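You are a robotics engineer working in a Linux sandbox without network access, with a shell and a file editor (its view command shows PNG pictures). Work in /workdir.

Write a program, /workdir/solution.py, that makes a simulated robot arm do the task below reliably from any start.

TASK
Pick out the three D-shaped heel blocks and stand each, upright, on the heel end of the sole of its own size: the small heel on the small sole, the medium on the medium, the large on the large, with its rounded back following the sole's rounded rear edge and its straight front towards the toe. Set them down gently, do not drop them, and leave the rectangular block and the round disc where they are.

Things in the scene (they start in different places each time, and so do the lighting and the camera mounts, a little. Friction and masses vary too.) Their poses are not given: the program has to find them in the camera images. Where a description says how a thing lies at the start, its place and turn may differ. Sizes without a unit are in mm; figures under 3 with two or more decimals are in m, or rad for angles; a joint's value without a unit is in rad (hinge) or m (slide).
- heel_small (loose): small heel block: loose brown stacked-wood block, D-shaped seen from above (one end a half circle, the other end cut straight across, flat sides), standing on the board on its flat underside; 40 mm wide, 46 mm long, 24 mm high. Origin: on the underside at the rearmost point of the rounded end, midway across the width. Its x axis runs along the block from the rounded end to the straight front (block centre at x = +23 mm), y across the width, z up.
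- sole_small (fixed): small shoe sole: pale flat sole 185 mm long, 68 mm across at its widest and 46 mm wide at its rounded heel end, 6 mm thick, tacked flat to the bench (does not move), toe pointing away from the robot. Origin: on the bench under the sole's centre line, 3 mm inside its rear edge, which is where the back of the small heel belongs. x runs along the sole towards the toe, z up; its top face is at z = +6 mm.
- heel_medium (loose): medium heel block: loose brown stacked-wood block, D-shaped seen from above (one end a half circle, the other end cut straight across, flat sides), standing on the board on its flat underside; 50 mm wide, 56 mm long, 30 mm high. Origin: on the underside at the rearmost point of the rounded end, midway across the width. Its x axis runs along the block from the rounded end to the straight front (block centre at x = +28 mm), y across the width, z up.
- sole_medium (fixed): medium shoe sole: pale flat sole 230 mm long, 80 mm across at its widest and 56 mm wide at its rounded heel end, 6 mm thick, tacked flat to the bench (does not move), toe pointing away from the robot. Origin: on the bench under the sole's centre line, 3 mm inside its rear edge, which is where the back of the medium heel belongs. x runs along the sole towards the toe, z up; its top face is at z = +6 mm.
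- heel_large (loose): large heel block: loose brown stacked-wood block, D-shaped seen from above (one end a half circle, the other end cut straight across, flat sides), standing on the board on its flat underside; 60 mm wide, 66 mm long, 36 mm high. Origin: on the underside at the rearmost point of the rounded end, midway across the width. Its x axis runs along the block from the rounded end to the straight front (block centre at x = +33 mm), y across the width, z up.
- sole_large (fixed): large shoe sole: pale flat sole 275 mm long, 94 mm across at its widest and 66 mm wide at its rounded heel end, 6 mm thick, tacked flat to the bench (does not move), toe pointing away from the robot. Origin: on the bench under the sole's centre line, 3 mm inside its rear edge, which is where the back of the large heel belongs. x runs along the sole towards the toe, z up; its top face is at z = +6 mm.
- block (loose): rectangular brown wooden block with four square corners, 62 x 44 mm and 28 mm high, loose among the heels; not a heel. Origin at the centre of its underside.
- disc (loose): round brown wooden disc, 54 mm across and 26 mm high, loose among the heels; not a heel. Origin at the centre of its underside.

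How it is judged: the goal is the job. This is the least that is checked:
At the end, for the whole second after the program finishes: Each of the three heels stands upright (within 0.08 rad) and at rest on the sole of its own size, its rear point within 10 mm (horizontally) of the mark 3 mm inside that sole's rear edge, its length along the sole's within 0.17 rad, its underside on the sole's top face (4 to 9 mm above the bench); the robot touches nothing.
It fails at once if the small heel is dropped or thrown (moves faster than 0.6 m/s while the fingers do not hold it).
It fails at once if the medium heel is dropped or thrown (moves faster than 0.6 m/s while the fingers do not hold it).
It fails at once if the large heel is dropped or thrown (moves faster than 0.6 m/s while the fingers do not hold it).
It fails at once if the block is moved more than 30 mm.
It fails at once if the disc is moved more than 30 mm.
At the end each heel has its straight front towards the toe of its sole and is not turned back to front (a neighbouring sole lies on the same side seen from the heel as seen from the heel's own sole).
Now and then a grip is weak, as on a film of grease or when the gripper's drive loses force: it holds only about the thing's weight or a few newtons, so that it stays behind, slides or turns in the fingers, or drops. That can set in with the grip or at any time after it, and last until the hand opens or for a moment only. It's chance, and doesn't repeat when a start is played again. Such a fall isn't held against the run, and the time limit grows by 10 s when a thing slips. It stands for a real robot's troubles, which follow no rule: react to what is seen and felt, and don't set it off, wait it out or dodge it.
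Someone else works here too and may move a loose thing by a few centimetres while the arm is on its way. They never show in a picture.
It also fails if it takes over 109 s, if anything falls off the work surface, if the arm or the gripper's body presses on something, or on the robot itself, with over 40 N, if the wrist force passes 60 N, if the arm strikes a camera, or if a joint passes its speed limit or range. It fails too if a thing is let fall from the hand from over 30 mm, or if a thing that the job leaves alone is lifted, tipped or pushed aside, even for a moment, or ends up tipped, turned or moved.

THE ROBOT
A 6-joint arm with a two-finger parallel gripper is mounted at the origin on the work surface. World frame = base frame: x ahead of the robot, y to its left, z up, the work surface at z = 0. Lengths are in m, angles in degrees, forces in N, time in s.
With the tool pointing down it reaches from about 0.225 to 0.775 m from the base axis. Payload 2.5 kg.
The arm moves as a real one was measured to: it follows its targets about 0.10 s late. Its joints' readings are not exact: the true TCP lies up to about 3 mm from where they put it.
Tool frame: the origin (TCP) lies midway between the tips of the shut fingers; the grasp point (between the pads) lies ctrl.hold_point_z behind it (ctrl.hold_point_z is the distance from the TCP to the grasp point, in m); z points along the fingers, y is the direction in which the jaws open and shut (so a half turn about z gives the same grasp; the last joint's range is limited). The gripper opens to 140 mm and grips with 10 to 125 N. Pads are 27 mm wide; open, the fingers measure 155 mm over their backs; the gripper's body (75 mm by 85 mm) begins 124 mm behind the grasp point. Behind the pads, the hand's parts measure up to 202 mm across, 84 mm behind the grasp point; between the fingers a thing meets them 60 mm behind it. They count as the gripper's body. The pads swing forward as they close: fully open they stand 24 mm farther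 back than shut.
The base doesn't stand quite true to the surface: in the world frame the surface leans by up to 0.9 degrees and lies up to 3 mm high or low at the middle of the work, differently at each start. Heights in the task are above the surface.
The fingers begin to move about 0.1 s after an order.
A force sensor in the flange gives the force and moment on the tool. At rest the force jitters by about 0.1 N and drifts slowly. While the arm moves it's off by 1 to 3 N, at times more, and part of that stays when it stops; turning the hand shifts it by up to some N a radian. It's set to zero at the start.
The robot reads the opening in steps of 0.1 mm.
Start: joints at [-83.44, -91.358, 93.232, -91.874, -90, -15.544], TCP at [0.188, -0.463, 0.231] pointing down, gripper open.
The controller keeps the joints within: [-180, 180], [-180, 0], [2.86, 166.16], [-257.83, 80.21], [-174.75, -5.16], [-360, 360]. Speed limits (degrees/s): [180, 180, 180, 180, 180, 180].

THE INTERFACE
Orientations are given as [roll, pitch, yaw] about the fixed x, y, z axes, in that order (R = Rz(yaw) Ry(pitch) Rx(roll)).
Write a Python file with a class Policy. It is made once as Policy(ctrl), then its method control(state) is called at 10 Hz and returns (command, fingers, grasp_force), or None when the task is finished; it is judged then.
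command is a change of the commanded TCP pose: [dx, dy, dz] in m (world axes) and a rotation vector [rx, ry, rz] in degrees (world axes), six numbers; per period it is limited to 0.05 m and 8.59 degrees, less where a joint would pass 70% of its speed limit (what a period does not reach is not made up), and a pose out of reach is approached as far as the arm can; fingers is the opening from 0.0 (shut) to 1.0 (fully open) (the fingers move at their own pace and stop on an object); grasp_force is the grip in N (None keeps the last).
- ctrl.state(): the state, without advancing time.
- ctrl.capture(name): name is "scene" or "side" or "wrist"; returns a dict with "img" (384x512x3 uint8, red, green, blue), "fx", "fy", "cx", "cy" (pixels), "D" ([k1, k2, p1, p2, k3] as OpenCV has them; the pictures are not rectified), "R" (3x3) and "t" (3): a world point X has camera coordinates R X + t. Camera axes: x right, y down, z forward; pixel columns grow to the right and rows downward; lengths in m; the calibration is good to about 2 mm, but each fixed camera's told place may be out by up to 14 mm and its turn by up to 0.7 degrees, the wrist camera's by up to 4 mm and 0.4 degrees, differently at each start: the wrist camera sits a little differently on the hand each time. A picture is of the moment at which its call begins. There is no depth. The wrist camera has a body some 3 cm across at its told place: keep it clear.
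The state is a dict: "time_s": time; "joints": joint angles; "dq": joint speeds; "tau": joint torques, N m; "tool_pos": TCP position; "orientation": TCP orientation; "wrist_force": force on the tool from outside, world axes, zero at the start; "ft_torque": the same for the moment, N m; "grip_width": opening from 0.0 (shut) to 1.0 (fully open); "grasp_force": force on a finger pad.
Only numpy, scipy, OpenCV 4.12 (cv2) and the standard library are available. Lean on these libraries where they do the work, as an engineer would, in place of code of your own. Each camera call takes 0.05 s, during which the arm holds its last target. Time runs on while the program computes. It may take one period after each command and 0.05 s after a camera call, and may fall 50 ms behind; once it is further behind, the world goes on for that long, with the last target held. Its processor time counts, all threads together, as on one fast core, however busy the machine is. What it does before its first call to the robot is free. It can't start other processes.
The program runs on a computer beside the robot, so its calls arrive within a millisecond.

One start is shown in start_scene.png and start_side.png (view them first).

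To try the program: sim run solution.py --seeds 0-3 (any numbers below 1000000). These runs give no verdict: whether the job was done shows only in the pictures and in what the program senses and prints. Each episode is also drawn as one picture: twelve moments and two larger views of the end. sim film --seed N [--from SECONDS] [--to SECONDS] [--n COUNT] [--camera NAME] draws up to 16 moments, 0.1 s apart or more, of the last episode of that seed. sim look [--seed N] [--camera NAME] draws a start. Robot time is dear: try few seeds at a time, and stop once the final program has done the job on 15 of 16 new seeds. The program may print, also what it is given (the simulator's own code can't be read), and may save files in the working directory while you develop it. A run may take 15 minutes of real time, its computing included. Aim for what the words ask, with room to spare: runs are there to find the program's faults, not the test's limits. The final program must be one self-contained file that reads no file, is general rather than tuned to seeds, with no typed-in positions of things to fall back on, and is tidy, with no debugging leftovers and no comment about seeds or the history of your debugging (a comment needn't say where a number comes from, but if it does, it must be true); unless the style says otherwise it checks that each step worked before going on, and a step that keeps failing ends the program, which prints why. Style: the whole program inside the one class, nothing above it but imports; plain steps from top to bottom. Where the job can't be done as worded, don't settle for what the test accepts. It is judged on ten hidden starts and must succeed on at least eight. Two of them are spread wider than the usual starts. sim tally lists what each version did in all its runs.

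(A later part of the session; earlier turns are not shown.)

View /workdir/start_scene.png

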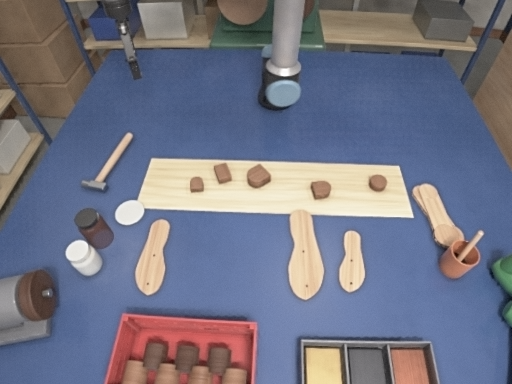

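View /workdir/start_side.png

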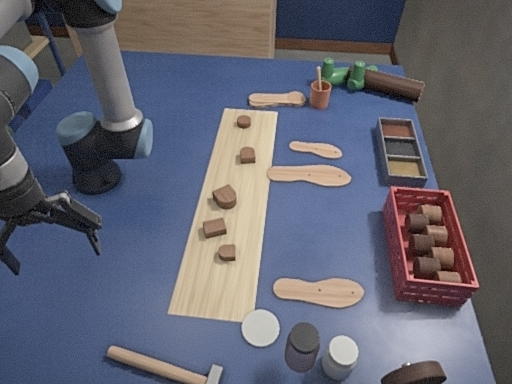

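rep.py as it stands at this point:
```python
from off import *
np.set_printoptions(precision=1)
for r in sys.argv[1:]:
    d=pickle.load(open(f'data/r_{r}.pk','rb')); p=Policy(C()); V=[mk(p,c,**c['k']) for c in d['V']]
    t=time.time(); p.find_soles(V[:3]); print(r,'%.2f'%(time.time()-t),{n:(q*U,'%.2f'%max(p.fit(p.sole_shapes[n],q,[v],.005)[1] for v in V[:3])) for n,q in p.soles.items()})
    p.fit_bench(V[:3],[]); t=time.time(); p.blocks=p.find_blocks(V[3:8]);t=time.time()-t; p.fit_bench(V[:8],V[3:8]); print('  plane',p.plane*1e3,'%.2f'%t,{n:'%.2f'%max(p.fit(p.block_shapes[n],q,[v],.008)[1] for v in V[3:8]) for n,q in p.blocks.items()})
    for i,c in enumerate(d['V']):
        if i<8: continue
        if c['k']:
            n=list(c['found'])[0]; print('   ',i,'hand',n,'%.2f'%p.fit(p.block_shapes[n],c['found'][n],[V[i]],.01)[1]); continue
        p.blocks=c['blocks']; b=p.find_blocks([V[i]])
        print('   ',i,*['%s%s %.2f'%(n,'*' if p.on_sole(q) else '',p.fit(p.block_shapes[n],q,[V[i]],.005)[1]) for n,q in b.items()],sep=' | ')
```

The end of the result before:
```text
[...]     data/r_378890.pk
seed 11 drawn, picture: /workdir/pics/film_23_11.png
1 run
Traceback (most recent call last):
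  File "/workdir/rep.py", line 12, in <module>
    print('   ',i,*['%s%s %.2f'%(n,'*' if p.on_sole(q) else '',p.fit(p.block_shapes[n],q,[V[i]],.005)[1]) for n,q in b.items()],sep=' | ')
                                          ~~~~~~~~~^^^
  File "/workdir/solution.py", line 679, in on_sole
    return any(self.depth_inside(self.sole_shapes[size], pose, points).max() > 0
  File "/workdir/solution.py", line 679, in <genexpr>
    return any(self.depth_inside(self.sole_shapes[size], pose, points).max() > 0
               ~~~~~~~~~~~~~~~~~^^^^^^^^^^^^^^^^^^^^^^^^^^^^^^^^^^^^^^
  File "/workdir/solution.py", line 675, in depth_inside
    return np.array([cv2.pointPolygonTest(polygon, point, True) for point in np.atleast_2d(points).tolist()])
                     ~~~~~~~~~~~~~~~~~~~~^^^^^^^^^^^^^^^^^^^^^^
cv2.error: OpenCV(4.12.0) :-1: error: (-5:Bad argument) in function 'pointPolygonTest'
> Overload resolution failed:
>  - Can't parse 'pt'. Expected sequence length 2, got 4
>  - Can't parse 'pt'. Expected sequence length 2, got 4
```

```bash
cd /workdir; sed -i 's/p.on_sole(q)/p.on_sole(q[:2])/' rep.py; OMP_NUM_THREADS=1 python3 rep.py 414262 352061 398887 390944 422218 400996 368592 410886 400272 | grep -E "plane"; sim film --seed 11 --from 71.5 --to 75 --n 12 --camera wrist; ls -t pics | head -2; cat solution.py
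```

```text
  plane [ 8.5 11.  -3.4] 1.18 {'large': '0.93', 'medium': '0.95', 'disc': '0.96', 'block': '0.87', 'small': '0.92'}
  plane [-5.1 -0.4  3.2] 1.77 {'large': '0.95', 'medium': '0.97', 'block': '0.84', 'disc': '0.94', 'small': '0.83'}
  plane [ 5.5 12.3 -2.9] 2.05 {'medium': '0.85', 'large': '0.93', 'disc': '0.93', 'block': '0.90', 'small': '0.99'}
  plane [-12.7   2.7   6.2] 1.52 {'large': '0.94', 'medium': '0.98', 'disc': '0.95', 'block': '0.97', 'small': '0.94'}
  plane [-6.7 10.6  3.4] 1.81 {'large': '0.97', 'medium': '0.92', 'block': '0.95', 'disc': '0.94', 'small': '0.98'}
  plane [ 7.6 -0.2  1.3] 1.10 {'large': '0.97', 'medium': '0.96', 'block': '0.96', 'disc': '0.99', 'small': '0.93'}
  plane [-8.3 -1.9  7.8] 1.65 {'medium': '0.74', 'large': '0.97', 'block': '0.93', 'small': '0.93', 'disc': '0.71'}
  plane [2.1 0.7 0.1] 1.91 {'large': '0.95', 'block': '0.88', 'medium': '0.92', 'disc': '0.95', 'small': '0.87'}
  plane [ 1.3 11.5  0.4] 2.05 {'medium': '0.95', 'large': '0.97', 'small': '0.93', 'disc': '0.94', 'block': '0.93'}
picture: /workdir/pics/part_0_11.png
part_0_11.png
film_23_11.png
import cv2
import numpy as np
from scipy.ndimage import maximum_filter
from scipy.optimize import linear_sum_assignment
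from scipy.spatial.transform import Rotation


class Policy:
    """Stands three heel blocks on their soles, guided by the wrist camera and the force sensor.

    A pose is [x, y, z, yaw] in m and rad. A block's pose is the centre of its underside. A sole's
    pose is the point on the bench under the place where the centre of its heel belongs.
    """

    SIZES = ("large", "medium", "small")
    # Length, width, height. The three heels go by their size.
    BLOCKS = {"small": (0.046, 0.040, 0.024), "medium": (0.056, 0.050, 0.030),
              "large": (0.066, 0.060, 0.036), "block": (0.062, 0.044, 0.028),
              "disc": (0.054, 0.054, 0.026)}
    # Length, greatest width, width of the heel end.
    SOLES = {"small": (0.185, 0.068, 0.046), "medium": (0.230, 0.080, 0.056),
             "large": (0.275, 0.094, 0.066)}
    SOLE_THICKNESS = 0.006
    HEEL_INSET = 0.003
    # A sole ahead of its heel end, measured from pictures: share of the length, then the outer
    # and the inner edge as shares of half the greatest width.
    SOLE_PROFILE = np.array([
        [0.35, 0.745, -0.615], [0.40, 0.785, -0.565], [0.45, 0.83, -0.57], [0.50, 0.88, -0.66],
        [0.55, 0.92, -0.755], [0.60, 0.96, -0.85], [0.65, 0.985, -0.935], [0.70, 1.0, -0.985],
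        [0.75, 0.97, -0.985], [0.80, 0.89, -0.975], [0.85, 0.78, -0.935], [0.90, 0.62, -0.85],
        [0.95, 0.36, -0.68], [0.98, 0.11, -0.48], [1.0, -0.17, -0.17]])
    SOLE_TACKS = np.array([[0.514, -0.055], [0.874, -0.05]])

    MAX_OPENING = 0.140
    FINGER_SWING = 0.024
    FINGER_THICKNESS = 0.008
    PAD_WIDTH = 0.027
    REACH = 0.77
    GRIP_FORCE = 25.0
    TIP_HEIGHT = 0.006      # fingertips above a heel's underside when gripping
    CARRY_HEIGHT = 0.06     # underside of a carried heel above the bench
    LOOK_HEIGHT = 0.13      # fingertips above a thing that is looked at
    GOOD_FIT = 0.68
    FAIR_FIT = 0.4
    FINE_TOLERANCE = (0.003, 0.07)
    COARSE_TOLERANCE = (0.006, 0.10)
    TRIES = 5
    TIME_LIMIT = 109.0
    TIME_PER_HEEL = 20.0

    def __init__(self, ctrl):
        cv2.setNumThreads(1)
        self.ctrl = ctrl
        self.block_shapes = {name: self.block_shape(name) for name in self.BLOCKS}
        self.blocks = {}            # name -> last seen pose
        self.soles = {}             # size -> pose
        self.sole_shapes = {}
        self.plane = np.zeros(3)    # bench height = plane . [x, y, 1]
        self.opening = self.MAX_OPENING
        self.span = 0.0             # width of the held heel between the pads
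        self.in_hand = None         # the held heel's pose in the hand's frame
        self.state = None
        self.target = None          # commanded TCP pose: x, y, z, yaw, forward tilt
        self.steps = self.job()

    def control(self, state):
        self.state = state
        try:
            command = next(self.steps)
        except StopIteration:
            return None
        except RuntimeError as reason:
            print(f"Stopped at {state['time_s']:.1f} s: {reason}")
            return None
        return command, self.opening / self.MAX_OPENING, self.GRIP_FORCE

    # ------------------------------------------------------------------ the job

    def job(self):
        self.target = self.hand_pose()
        self.opening = 0.0
        sole_views = yield from self.survey_soles()
        block_views = yield from self.survey_blocks()
        self.fit_bench(sole_views + block_views, block_views)
        for size in self.sweep_order(self.SIZES):
            yield from self.inspect_sole(size)

        waiting = list(self.SIZES)
        while waiting:
            size = self.next_heel(waiting)
            yield from self.mount_heel(size, strict_until=self.TIME_LIMIT - self.TIME_PER_HEEL * len(waiting))
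            waiting.remove(size)

        # The earlier heels may have been disturbed since they were checked.
        for other in self.sweep_order(set(self.SIZES) - {size}):
            if self.state["time_s"] < self.TIME_LIMIT - 6:
                yield from self.mount_heel(other, strict_until=0.0)
        print(f"All three heels stand on their soles at {self.state['time_s']:.1f} s")

    def survey_soles(self):
        """Sweep the bench from high up until all soles are found. Returns the pictures."""
        views = []
        for x, z, tilt in ((0.42, 0.27, 0.49), (0.52, 0.22, 0.35)):
            views += yield from self.sweep(x, z, tilt, np.linspace(-0.27, 0.27, 3))
            self.find_soles(views[-3:])
            if len(self.soles) == len(self.SOLES):
                self.fit_bench(views, [])
                return views
        raise RuntimeError(f"not all soles were found, only {list(self.soles)}")

    def survey_blocks(self):
        """Sweep the bench from lower down until all blocks are found. Returns the pictures."""
        self.opening = 0.0
        views = []
        for x, z, tilt in ((0.39, 0.13, 0.23), (0.32, 0.12, 0.1), (0.48, 0.13, 0.23)):
            views += yield from self.sweep(x, z, tilt, np.linspace(-0.32, 0.32, 5))
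            self.blocks.update(self.find_blocks(views[-5:]))
            if len(self.blocks) == len(self.BLOCKS):
                break
        missing = [size for size in self.SIZES if size not in self.blocks]
        if missing:
            raise RuntimeError(f"the {missing[0]} heel is not to be seen standing anywhere on the bench")
        return views

    def sweep(self, x, z, tilt, stations):
        """Take a picture at each station across the bench, beginning at the nearer end."""
        views = []
        for y in stations[::-1 if self.target[1] > 0 else 1]:
            yield from self.move([x, y, z, 0.0, tilt], speed=0.5)
            views.append(self.look())
        return views

    def sweep_order(self, sizes):
        """The soles in their order across the bench, beginning on the hand's side."""
        return sorted(sizes, key=lambda size: self.soles[size][1], reverse=bool(self.target[1] > 0))

    def inspect_sole(self, size):
        """Measure a sole with the hand turned as for setting down, so the camera's offset cancels."""
        self.opening = self.MAX_OPENING
        for extra in (0.0, 0.04, 0.08):
            yield from self.move(self.above(self.soles[size], self.LOOK_HEIGHT + extra), speed=0.5)
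            view = self.look()
            pose, score = self.fit(self.sole_shapes[size], self.soles[size], [view], reach=0.012)
            if score > self.FAIR_FIT:
                self.soles[size] = pose
                self.blocks.update(self.find_blocks([view]))
                return
        raise RuntimeError(f"cannot make out the {size} sole from close by")

    def next_heel(self, waiting):
        """The nearest heel, unless another block is in or near its place."""
        room = {size: self.clearance(size, self.seat(size), self.block_shapes[size]["points"]) for size in waiting}
        size = min(waiting, key=lambda size: np.linalg.norm(self.blocks[size][:2] - self.target[:2])
                   + 100 * max(0.02 - room[size], 0.0))
        if room[size] < -0.006:
            raise RuntimeError(f"another block lies in the place of the {size} heel")
        return size

    def mount_heel(self, size, strict_until):
        """Look, pick and place until the heel is seen in its place.

        A small error is worth setting the heel down a second time, if that can begin by `strict_until`.
        """
        placings = 0
        for attempt in range(self.TRIES + 1):
            view = yield from self.locate(size)
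            strict = placings < 2 and self.state["time_s"] < strict_until
            if self.seated(size, view, self.FINE_TOLERANCE if strict else self.COARSE_TOLERANCE):
                return
            if attempt < self.TRIES and (yield from self.pick(size)):
                placings += yield from self.place(size)
        raise RuntimeError(f"the {size} heel is not on its sole after {self.TRIES} tries")

    def locate(self, size):
        """Get a picture of a heel: where it was last, then from other sides, then after a new survey."""
        yield from self.rise()
        for resurvey in (False, True):
            if resurvey:
                del self.blocks[size]
                yield from self.survey_blocks()
            self.opening = self.MAX_OPENING
            for back, height, turn in ((0.0, self.LOOK_HEIGHT, 0.0), (0.07, 0.10, 0.0), (0.07, 0.17, 0.9)):
                spot = self.compose(self.blocks[size] + [0, 0, 0, turn], [-back, 0, 0, 0])
                yield from self.move(self.above(spot, height), speed=0.5)
                yield from self.wait_for_fingers()
                view = self.look()
                seen = self.find_blocks([view])
                self.blocks.update(seen)
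                if size in seen:
                    return view
        raise RuntimeError(f"cannot make out the {size} heel from close by")

    def seated(self, size, view, tolerance):
        """Whether the heel is in its place, comparing heel and sole within one picture."""
        if self.difference(self.blocks[size], self.soles[size])[0] > 0.02:
            return False
        sole, score = self.fit(self.sole_shapes[size], self.soles[size], [view], reach=0.008)
        shift, turn = self.difference(self.blocks[size], sole if score > self.FAIR_FIT else self.soles[size])
        print(f"The {size} heel is {shift * 1000:.1f} mm and {np.degrees(turn):.1f} deg from its place")
        return shift < tolerance[0] and turn < tolerance[1]

    def pick(self, size):
        """Take a last look at the heel, grip it and lift it. True if it came along."""
        height = self.BLOCKS[size][2]
        hover = max(height + 0.022, 0.05)
        for back in (0.0, 0.025, 0.05):
            grip, self.opening, self.span = self.plan_grip(size)
            yield from self.move(self.above(self.compose(grip, [-back, 0, 0, 0]), hover))
            yield from self.wait_for_fingers()
            before = self.blocks[size]
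            seen = self.find_blocks([self.look()])
            self.blocks.update(seen)
            if size in seen and self.difference(seen[size], before)[0] < 0.008:
                break
        else:
            print(f"The {size} heel is not where it was seen")
            return False

        grip, self.opening, self.span = self.plan_grip(size)
        if self.difference(grip, self.target)[0] > 0.005 or self.difference(grip, self.target)[1] > 0.1:
            yield from self.move(self.above(grip, hover))
        yield from self.move(self.above(grip, height + 0.01), speed=0.15, settle=False)
        if (yield from self.lower_to(grip[2] + self.TIP_HEIGHT, speed=0.02, force=6.0)):
            if self.target[2] > grip[2] + height - 0.01:
                print(f"The fingers met something on the way down to the {size} heel")
                return False
            yield from self.move(self.target + [0, 0, 0.002, 0, 0])

        approach_opening = self.opening
        while self.opening > self.span:
            self.opening -= 0.007
            yield np.zeros(6)
        self.opening = 0.0
        yield from self.wait_for_fingers()
        if abs(self.width() - self.span) > 0.004 or self.state["grasp_force"] < self.GRIP_FORCE / 2:
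            print(f"Bad grip on the {size} heel: {self.width() * 1000:.1f} mm, {self.state['grasp_force']:.0f} N")
            self.opening = max(approach_opening, self.width() + 0.008)
            yield from self.wait_for_fingers()
            return False
        self.in_hand = self.relative(self.blocks[size], self.target[:4])
        self.see_in_hand(size, ignore=0.0)

        lift = self.bench(self.target) + self.CARRY_HEIGHT - self.blocks[size][2]
        yield from self.move(self.target + [0, 0, lift, 0, 0], speed=0.15)
        if not self.holding():
            print(f"The {size} heel stayed behind")
        return self.holding()

    def place(self, size):
        """Carry the heel to its sole, lower it until it touches and let go. False if it was lost."""
        seat = self.seat(size)
        yield from self.move(self.hand_for(seat, self.CARRY_HEIGHT - self.SOLE_THICKNESS), carrying=size)
        if self.holding():
            # A heel that has shifted may hang lower than thought, so it is felt down all the way.
            gap = 0.018 if self.see_in_hand(size, ignore=0.003) else self.CARRY_HEIGHT - self.SOLE_THICKNESS
            yield from self.move(self.hand_for(seat, gap), speed=0.1, carrying=size)
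        if self.holding():
            yield from self.lower_to(self.hand_for(seat, -0.009)[2], speed=0.012, force=3.5, carrying=True)
            self.blocks[size] = seat
        if not self.holding():
            print(f"The {size} heel slipped out of the fingers")
            return False
        room = self.clearance(size, self.target, self.finger_outline(self.span))
        self.opening = self.span + 2 * np.clip(room - 0.004, 0.002, 0.008)
        yield from self.wait_for_fingers()
        return True

    def see_in_hand(self, size, ignore):
        """Correct where the held heel sits, unless by under `ignore`. True if it was seen that close."""
        view = self.look(mask_hand=False)
        hand = self.hand_pose()[:4]
        expected = self.compose(hand, self.in_hand)
        pose, score = self.fit(self.block_shapes[size], expected, [view], reach=0.01)
        if score < self.FAIR_FIT:
            return False
        if self.difference(pose, expected)[0] < ignore:
            return True
        self.in_hand = self.relative(pose, hand)
        return False

    # ------------------------------------------------------------------ grip planning

    def plan_grip(self, size):
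        """Choose a grip that leaves the neighbours alone: its pose, the opening, the width held.

        Across the flat sides is preferred; from front to back serves when a side is crowded.
< truncated lines 299-464 >
...nge(0.2, 1.0, cell), np.arange(-0.6, 0.6, cell), indexing="ij")
        grid = np.dstack([x, y, self.bench([x, y]) + height])
        layers = np.ma.masked_invalid([self.sample(view, colour, grid) for view in views])
        return layers.mean(axis=0).astype(np.float32), grid

    def find_soles(self, views):
        """Match each sole's outline, left or right foot, to where pale wood borders the blue bench."""
        cell = 0.004
        warm, grid = self.top_view(views, "warm", self.SOLE_THICKNESS, cell)
        pale = np.clip(warm.filled(0.0) / 0.08, -1, 1)
        fits = []
        for size in self.SIZES:
            matches = []
            for side in (1, -1):
                shape = self.sole_shape(size, side)
                for yaw in np.radians(np.arange(-48, 49, 6)):
                    outline = self.transform([0, 0, 0, yaw], shape["points"]) / cell
                    corner = np.floor(outline.min(0)).astype(int) - 4
                    inside = np.zeros(np.ceil(outline.max(0)).astype(int) - corner + 5, np.uint8)
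                    cv2.fillPoly(inside, [np.round((outline - corner)[:, ::-1]).astype(np.int32)], 1)
                    rim = inside - cv2.erode(inside, np.ones((5, 5)))
                    moat = cv2.dilate(inside, np.ones((5, 5))) - inside
                    template = np.float32(rim / rim.sum() - moat / moat.sum())
                    match = cv2.matchTemplate(pale, template, cv2.TM_CCORR)
                    peaks = np.argwhere((match == maximum_filter(match, 15)) & (match > 0.4))
                    for row, column in peaks:
                        x, y, _ = grid[row - corner[0], column - corner[1]]
                        if np.hypot(x, y) < self.REACH + 0.03:
                            matches.append((match[row, column], shape, [x, y, self.bench([x, y]), yaw]))
            for _, shape, pose in sorted(matches, key=lambda match: -match[0])[:30]:
                view = min(views, key=lambda view: np.linalg.norm(view["eye"][:2] - pose[:2]))
                fits.append((*self.fit(shape, pose, [view], reach=0.01), size, shape))

        self.soles = {}
        for pose, score, size, shape in sorted(fits, key=lambda fit: -fit[1]):
            taken = self.on_sole(self.transform(pose, shape["tacks"].mean(0)))
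            if score > self.FAIR_FIT and size not in self.soles and not taken:
                self.soles[size], self.sole_shapes[size] = pose, shape

    def find_blocks(self, views):
        """Name the brown patches in the pictures by the outline that fits. Returns name -> pose."""
        red, grid = self.top_view(views, "red", 0.022, 0.004)
        level = np.maximum(red.filled(-1.0), np.ma.median(red[red > -0.1]))
        bump = cv2.blur(cv2.morphologyEx(level, cv2.MORPH_TOPHAT, np.ones((25, 25))), (7, 7))
        bump = cv2.GaussianBlur(bump, (0, 0), 3.0)
        within_reach = np.hypot(grid[..., 0], grid[..., 1]) < self.REACH
        peaks = (bump == maximum_filter(bump, 9)) & (bump > 0.018) & (level < 0.3) & within_reach
        spots = grid[peaks][np.argsort(-bump[peaks])][:14]

        names = list(self.BLOCKS)
        scores, poses = np.zeros((len(spots), len(names))), {}
        for i, spot in enumerate(spots):
            near = [name not in self.blocks or np.linalg.norm(self.blocks[name][:2] - spot[:2]) < 0.15
                    for name in names]
            if not any(near):
                continue
            # Glare or a finger can spoil one picture, so others are tried until one is convincing.
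            for view in self.views_of(spot, views)[:3]:
                for j, name in enumerate(names):
                    pose, score = self.fit_block(name, spot, view)
                    if score > scores[i, j]:
                        poses[i, j], scores[i, j] = pose, score
                if scores[i].max() > 0.85:
                    break
            scores[i] *= near & (scores[i] > max(self.GOOD_FIT, 0.85 * scores[i].max()))
        return {names[j]: poses[i, j] for i, j in zip(*linear_sum_assignment(-scores)) if scores[i, j] > 0}

    def fit_block(self, name, spot, view):
        """The best pose and score for a named block standing at a spot."""
        shape, last = self.block_shapes[name], self.blocks.get(name)
        floor = self.bench(spot) + self.SOLE_THICKNESS * self.on_sole(spot[:2])
        fits = [self.fit(shape, [*spot[:2], floor, yaw], [view], reach=0.014) for yaw in shape["yaws"]]
        if last is not None and np.linalg.norm(last[:2] - spot[:2]) < 0.025:
            pose, score = self.fit(shape, [*last[:2], floor, last[3]], [view], reach=0.008)
            shift, turn = self.difference(pose, last)
            # A block that has not moved needs less proof of what it is.
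            fits.append((pose, score + 0.12 * (shift < 0.008 and turn < 0.2)))
        return max(fits, key=lambda fit: fit[1])

    def views_of(self, spot, views):
        """The views that show a block at this spot, the least hidden and nearest first."""
        ring = np.column_stack([self.arc(0.0, 0.035, 0, 2 * np.pi), np.zeros(33)]) + spot
        hidden = [np.isnan(self.sample(view, "red", ring[None])).mean() for view in views]
        order = np.argsort([2 * share + np.linalg.norm(view["eye"] - spot) for share, view in zip(hidden, views)])
        return [views[i] for i in order if hidden[i] < 0.6]

    def fit_bench(self, sole_views, block_views):
        """Triangulate every thing's height and lay a plane through them."""
        things = [(self.block_shapes[name], pose, block_views) for name, pose in self.blocks.items()]
        things += [(self.sole_shapes[size], pose, sole_views) for size, pose in self.soles.items()]
        points = np.array([self.fit(*thing, reach=0.008, free_z=True)[0] for thing in things])
        rows = np.column_stack([points[:, :2], np.ones(len(points))])
        self.plane = self.robust_solve(rows, points[:, 2], np.ones(len(points)), 0.002, [0.15, 0.15, 0.0])
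        for pose in (*self.blocks.values(), *self.soles.values()):
            pose[2] = self.bench(pose)

    def fit(self, shape, pose, views, reach, free_z=False):
        """Pull an upright shape onto the edges and tacks within `reach` of where they are expected.

        Returns the pose and a score from 0 to 1: how much of the shape the pictures bear out.
        """
        pose = np.array(pose, float)
        # Unknowns: x, y, z, yaw, and an even swelling of the outline by blur.
        damping = [0.1, 0.1, 0.3 if free_z else 1e3, 0.003, 1.5]
        for reach in (reach, reach * 0.7, 0.005, 0.004, 0.004):
            edges = np.vstack([self.edge_clues(shape, pose, view, reach) for view in views])
            if len(edges) < 0.5 * len(shape["points"]):
                return pose, 0.0
            clues = np.vstack([edges] + [self.tack_clues(shape, pose, view, reach) for view in views])
            rows, offsets, clarity = clues[:, :5], clues[:, 5], clues[:, 6]
            weights = clarity * np.where(np.arange(len(clues)) < len(edges), 1.0, 10.0)
            change = self.robust_solve(rows, offsets, weights, reach / 3, damping)
            pose += change[:4]
        pixel = (views[0]["eye"][2] - pose[2]) / views[0]["fx"]
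        change[4] = np.clip(change[4], -1.2 * pixel, 0.3 * pixel)
        agreement = weights * np.exp(-((offsets - rows @ change) / (0.001 + 0.7 * pixel)) ** 2)
        possible = max(len(edges), 0.95 * len(shape["points"])) + 10.0 * (len(clues) - len(edges))
        return pose, agreement.sum() / possible

    def edge_clues(self, shape, pose, view, reach):
        """Search across the silhouette for the place where the shape's colour ends."""
        rim = self.transform(pose, shape["points"])
        normals = self.transform([0, 0, 0, pose[3]], shape["normals"])
        # The silhouette is the top edge where a side faces away from the camera, else the bottom edge.
        z = pose[2] + shape["height"] * (((rim - view["eye"][:2]) * normals).sum(1) > 0)
        steps = np.arange(-round(reach * 1000) - 2, round(reach * 1000) + 3) / 1000
        rays = rim[:, None] + steps[:, None] * normals[:, None]
        profiles = self.sample(view, shape["colour"], np.dstack([rays, np.tile(z[:, None], len(steps))]))
        middle = len(steps) // 2
        seen = ~np.isnan(profiles[:, middle - 2] + profiles[:, middle + 2])
        inner, outer = (np.sort(end[~np.isnan(end)]) for end in (profiles[:, 0], profiles[:, -1]))
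        if not (seen.any() and len(inner) and len(outer)):
            return np.zeros((0, 7))

        # Clipping between the shape's own colour and its most alike surroundings hides other edges.
        own = inner[len(inner) // 2]
        around = min(outer[int(0.85 * len(outer))], own - 2 * shape["contrast"])
        profiles = np.clip(profiles[seen], around, own)
        fall = np.nan_to_num(profiles[:, :-4] - profiles[:, 4:])
        strength = fall.max(1)
        peak = np.maximum(fall - 0.6 * strength[:, None], 0) + 1e-9
        peak *= np.abs(np.arange(fall.shape[1]) - fall.argmax(1)[:, None]) <= 3
        return np.column_stack([
            self.sensitivity(pose, view, rim[seen], z[seen], normals[seen]), np.ones(len(fall)),
            peak @ steps[2:-2] / peak.sum(1), np.clip(strength / shape["contrast"], 0, 1) ** 2])

    def tack_clues(self, shape, pose, view, reach):
        """Search around each of a sole's tacks for a dark spot."""
        clues = [np.zeros((0, 7))]
        for tack in shape["tacks"]:
            tack, z = self.transform(pose, tack), pose[2] + shape["height"]
            steps = np.dstack(np.meshgrid(*[np.linspace(-reach, reach, 21)] * 2))
            dark = self.sample(view, "dark", np.dstack([tack + steps, np.full((21, 21), z)]))
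            if not np.isnan(dark).any():
                peak = np.maximum(dark - 0.7 * dark.max(), 0) + 1e-9
                clues.append(np.column_stack([
                    self.sensitivity(pose, view, np.tile(tack, (2, 1)), z, np.eye(2)), np.zeros(2),
                    np.tensordot(peak, steps) / peak.sum(), np.full(2, np.clip(dark.max() / 0.18, 0, 1) ** 2)]))
        return np.vstack(clues)

    @staticmethod
    def sensitivity(pose, view, points, z, directions):
        """How far points seem to move along the directions as a pose's x, y, z and yaw change."""
        arms = points - pose[:2]
        parallax = ((points - view["eye"][:2]) * directions).sum(1) / (view["eye"][2] - z)
        return np.column_stack([directions, parallax, arms[:, 0] * directions[:, 1] - arms[:, 1] * directions[:, 0]])

    @staticmethod
    def robust_solve(rows, values, weights, scale, damping):
        """Damped least squares that discounts residuals beyond `scale`."""
        solution = np.zeros(rows.shape[1])
        for widen in (3.0, 1.5, 1.0):
            weighted = rows.T * (weights / (1 + ((values - rows @ solution) / (scale * widen)) ** 2))
            solution = np.linalg.solve(weighted @ rows + np.diag(np.square(damping)), weighted @ values)
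        return solution

    # ------------------------------------------------------------------ shapes and geometry

    def block_shape(self, name):
        length, width, height = self.BLOCKS[name]
        front = [[length / 2, -width / 2], [length / 2, width / 2]]
        if name == "disc":
            corners, yaws = self.arc(0.0, width / 2, 0, 2 * np.pi)[:-1], [0.0]
        elif name == "block":
            corners, yaws = np.vstack([front, np.negative(front)]), np.arange(4) * np.pi / 4
        else:
            back = self.arc((width - length) / 2, width / 2, np.pi / 2, 3 * np.pi / 2)
            corners, yaws = np.vstack([front, back]), np.arange(8) * np.pi / 4
        return dict(self.outline(corners, 48), height=height, yaws=yaws, tacks=[], colour="red", contrast=0.04)

    def sole_shape(self, size, side):
        length, width, heel_width = self.SOLES[size]
        radius = heel_width / 2
        along, outer, inner = (self.SOLE_PROFILE * [length, width / 2, width / 2]).T
        corners = np.vstack([
            self.arc(radius, radius, np.pi / 2, 3 * np.pi / 2), [[0.27 * length, -radius]],
            np.column_stack([along, inner]), np.column_stack([along, outer])[-2::-1], [[0.29 * length, radius]]])
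        origin = [self.HEEL_INSET + self.BLOCKS[size][0] / 2, 0]
        corners = (corners - origin) * [1, side]
        tacks = (self.SOLE_TACKS * [length, width / 2] - origin) * [1, side]
        return dict(self.outline(corners[::side], 120), height=self.SOLE_THICKNESS, tacks=tacks,
                    colour="warm", contrast=0.1)

    @staticmethod
    def arc(centre_x, radius, start, stop):
        angles = np.linspace(start, stop, 33)
        return np.column_stack([centre_x + radius * np.cos(angles), radius * np.sin(angles)])

    @staticmethod
    def outline(corners, count):
        """Evenly spaced points and outward normals along an anticlockwise polygon."""
        sides = np.roll(corners, -1, axis=0) - corners
        lengths = np.linalg.norm(sides, axis=1)
        ends = np.cumsum(lengths)
        stations = (np.arange(count) + 0.5) * ends[-1] / count
        index = np.searchsorted(ends, stations)
        tangents = sides[index] / lengths[index, None]
        points = corners[index] + tangents * (stations - ends[index] + lengths[index])[:, None]
        return {"points": points, "normals": tangents[:, ::-1] * [1, -1]}

    def depth_inside(self, shape, pose, points):
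        """How far each point lies inside a shape's outline; negative outside."""
        polygon = np.float32(self.transform(pose, shape["points"]))
        return np.array([cv2.pointPolygonTest(polygon, point, True) for point in np.atleast_2d(points).tolist()])

    def on_sole(self, points):
        """Whether any of the points lies on a sole."""
        return any(self.depth_inside(self.sole_shapes[size], pose, points).max() > 0
                   for size, pose in self.soles.items())

    def bench(self, point):
        return self.plane[0] * point[0] + self.plane[1] * point[1] + self.plane[2]

    @staticmethod
    def transform(pose, points):
        cos, sin = np.cos(pose[3]), np.sin(pose[3])
        return np.asarray(points) @ np.array([[cos, sin], [-sin, cos]]) + pose[:2]

    def compose(self, frame, local):
        return np.r_[self.transform(frame, local[:2]), frame[2] + local[2], frame[3] + local[3]]

    def relative(self, pose, frame):
        offset = self.transform([0, 0, 0, -frame[3]], pose[:2] - frame[:2])
        return np.r_[offset, pose[2] - frame[2], self.wrap(pose[3] - frame[3])]

    def difference(self, pose, other):
        """Horizontal distance and angle between two poses."""
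        return np.linalg.norm(pose[:2] - other[:2]), abs(self.wrap(pose[3] - other[3]))

    @staticmethod
    def wrap(angle):
        return (angle + np.pi) % (2 * np.pi) - np.pi

    @staticmethod
    def rotation(hand):
        return Rotation.from_euler("xyz", [np.pi, -hand[4], hand[3]])
```

View /workdir/pics/part_0_11.png

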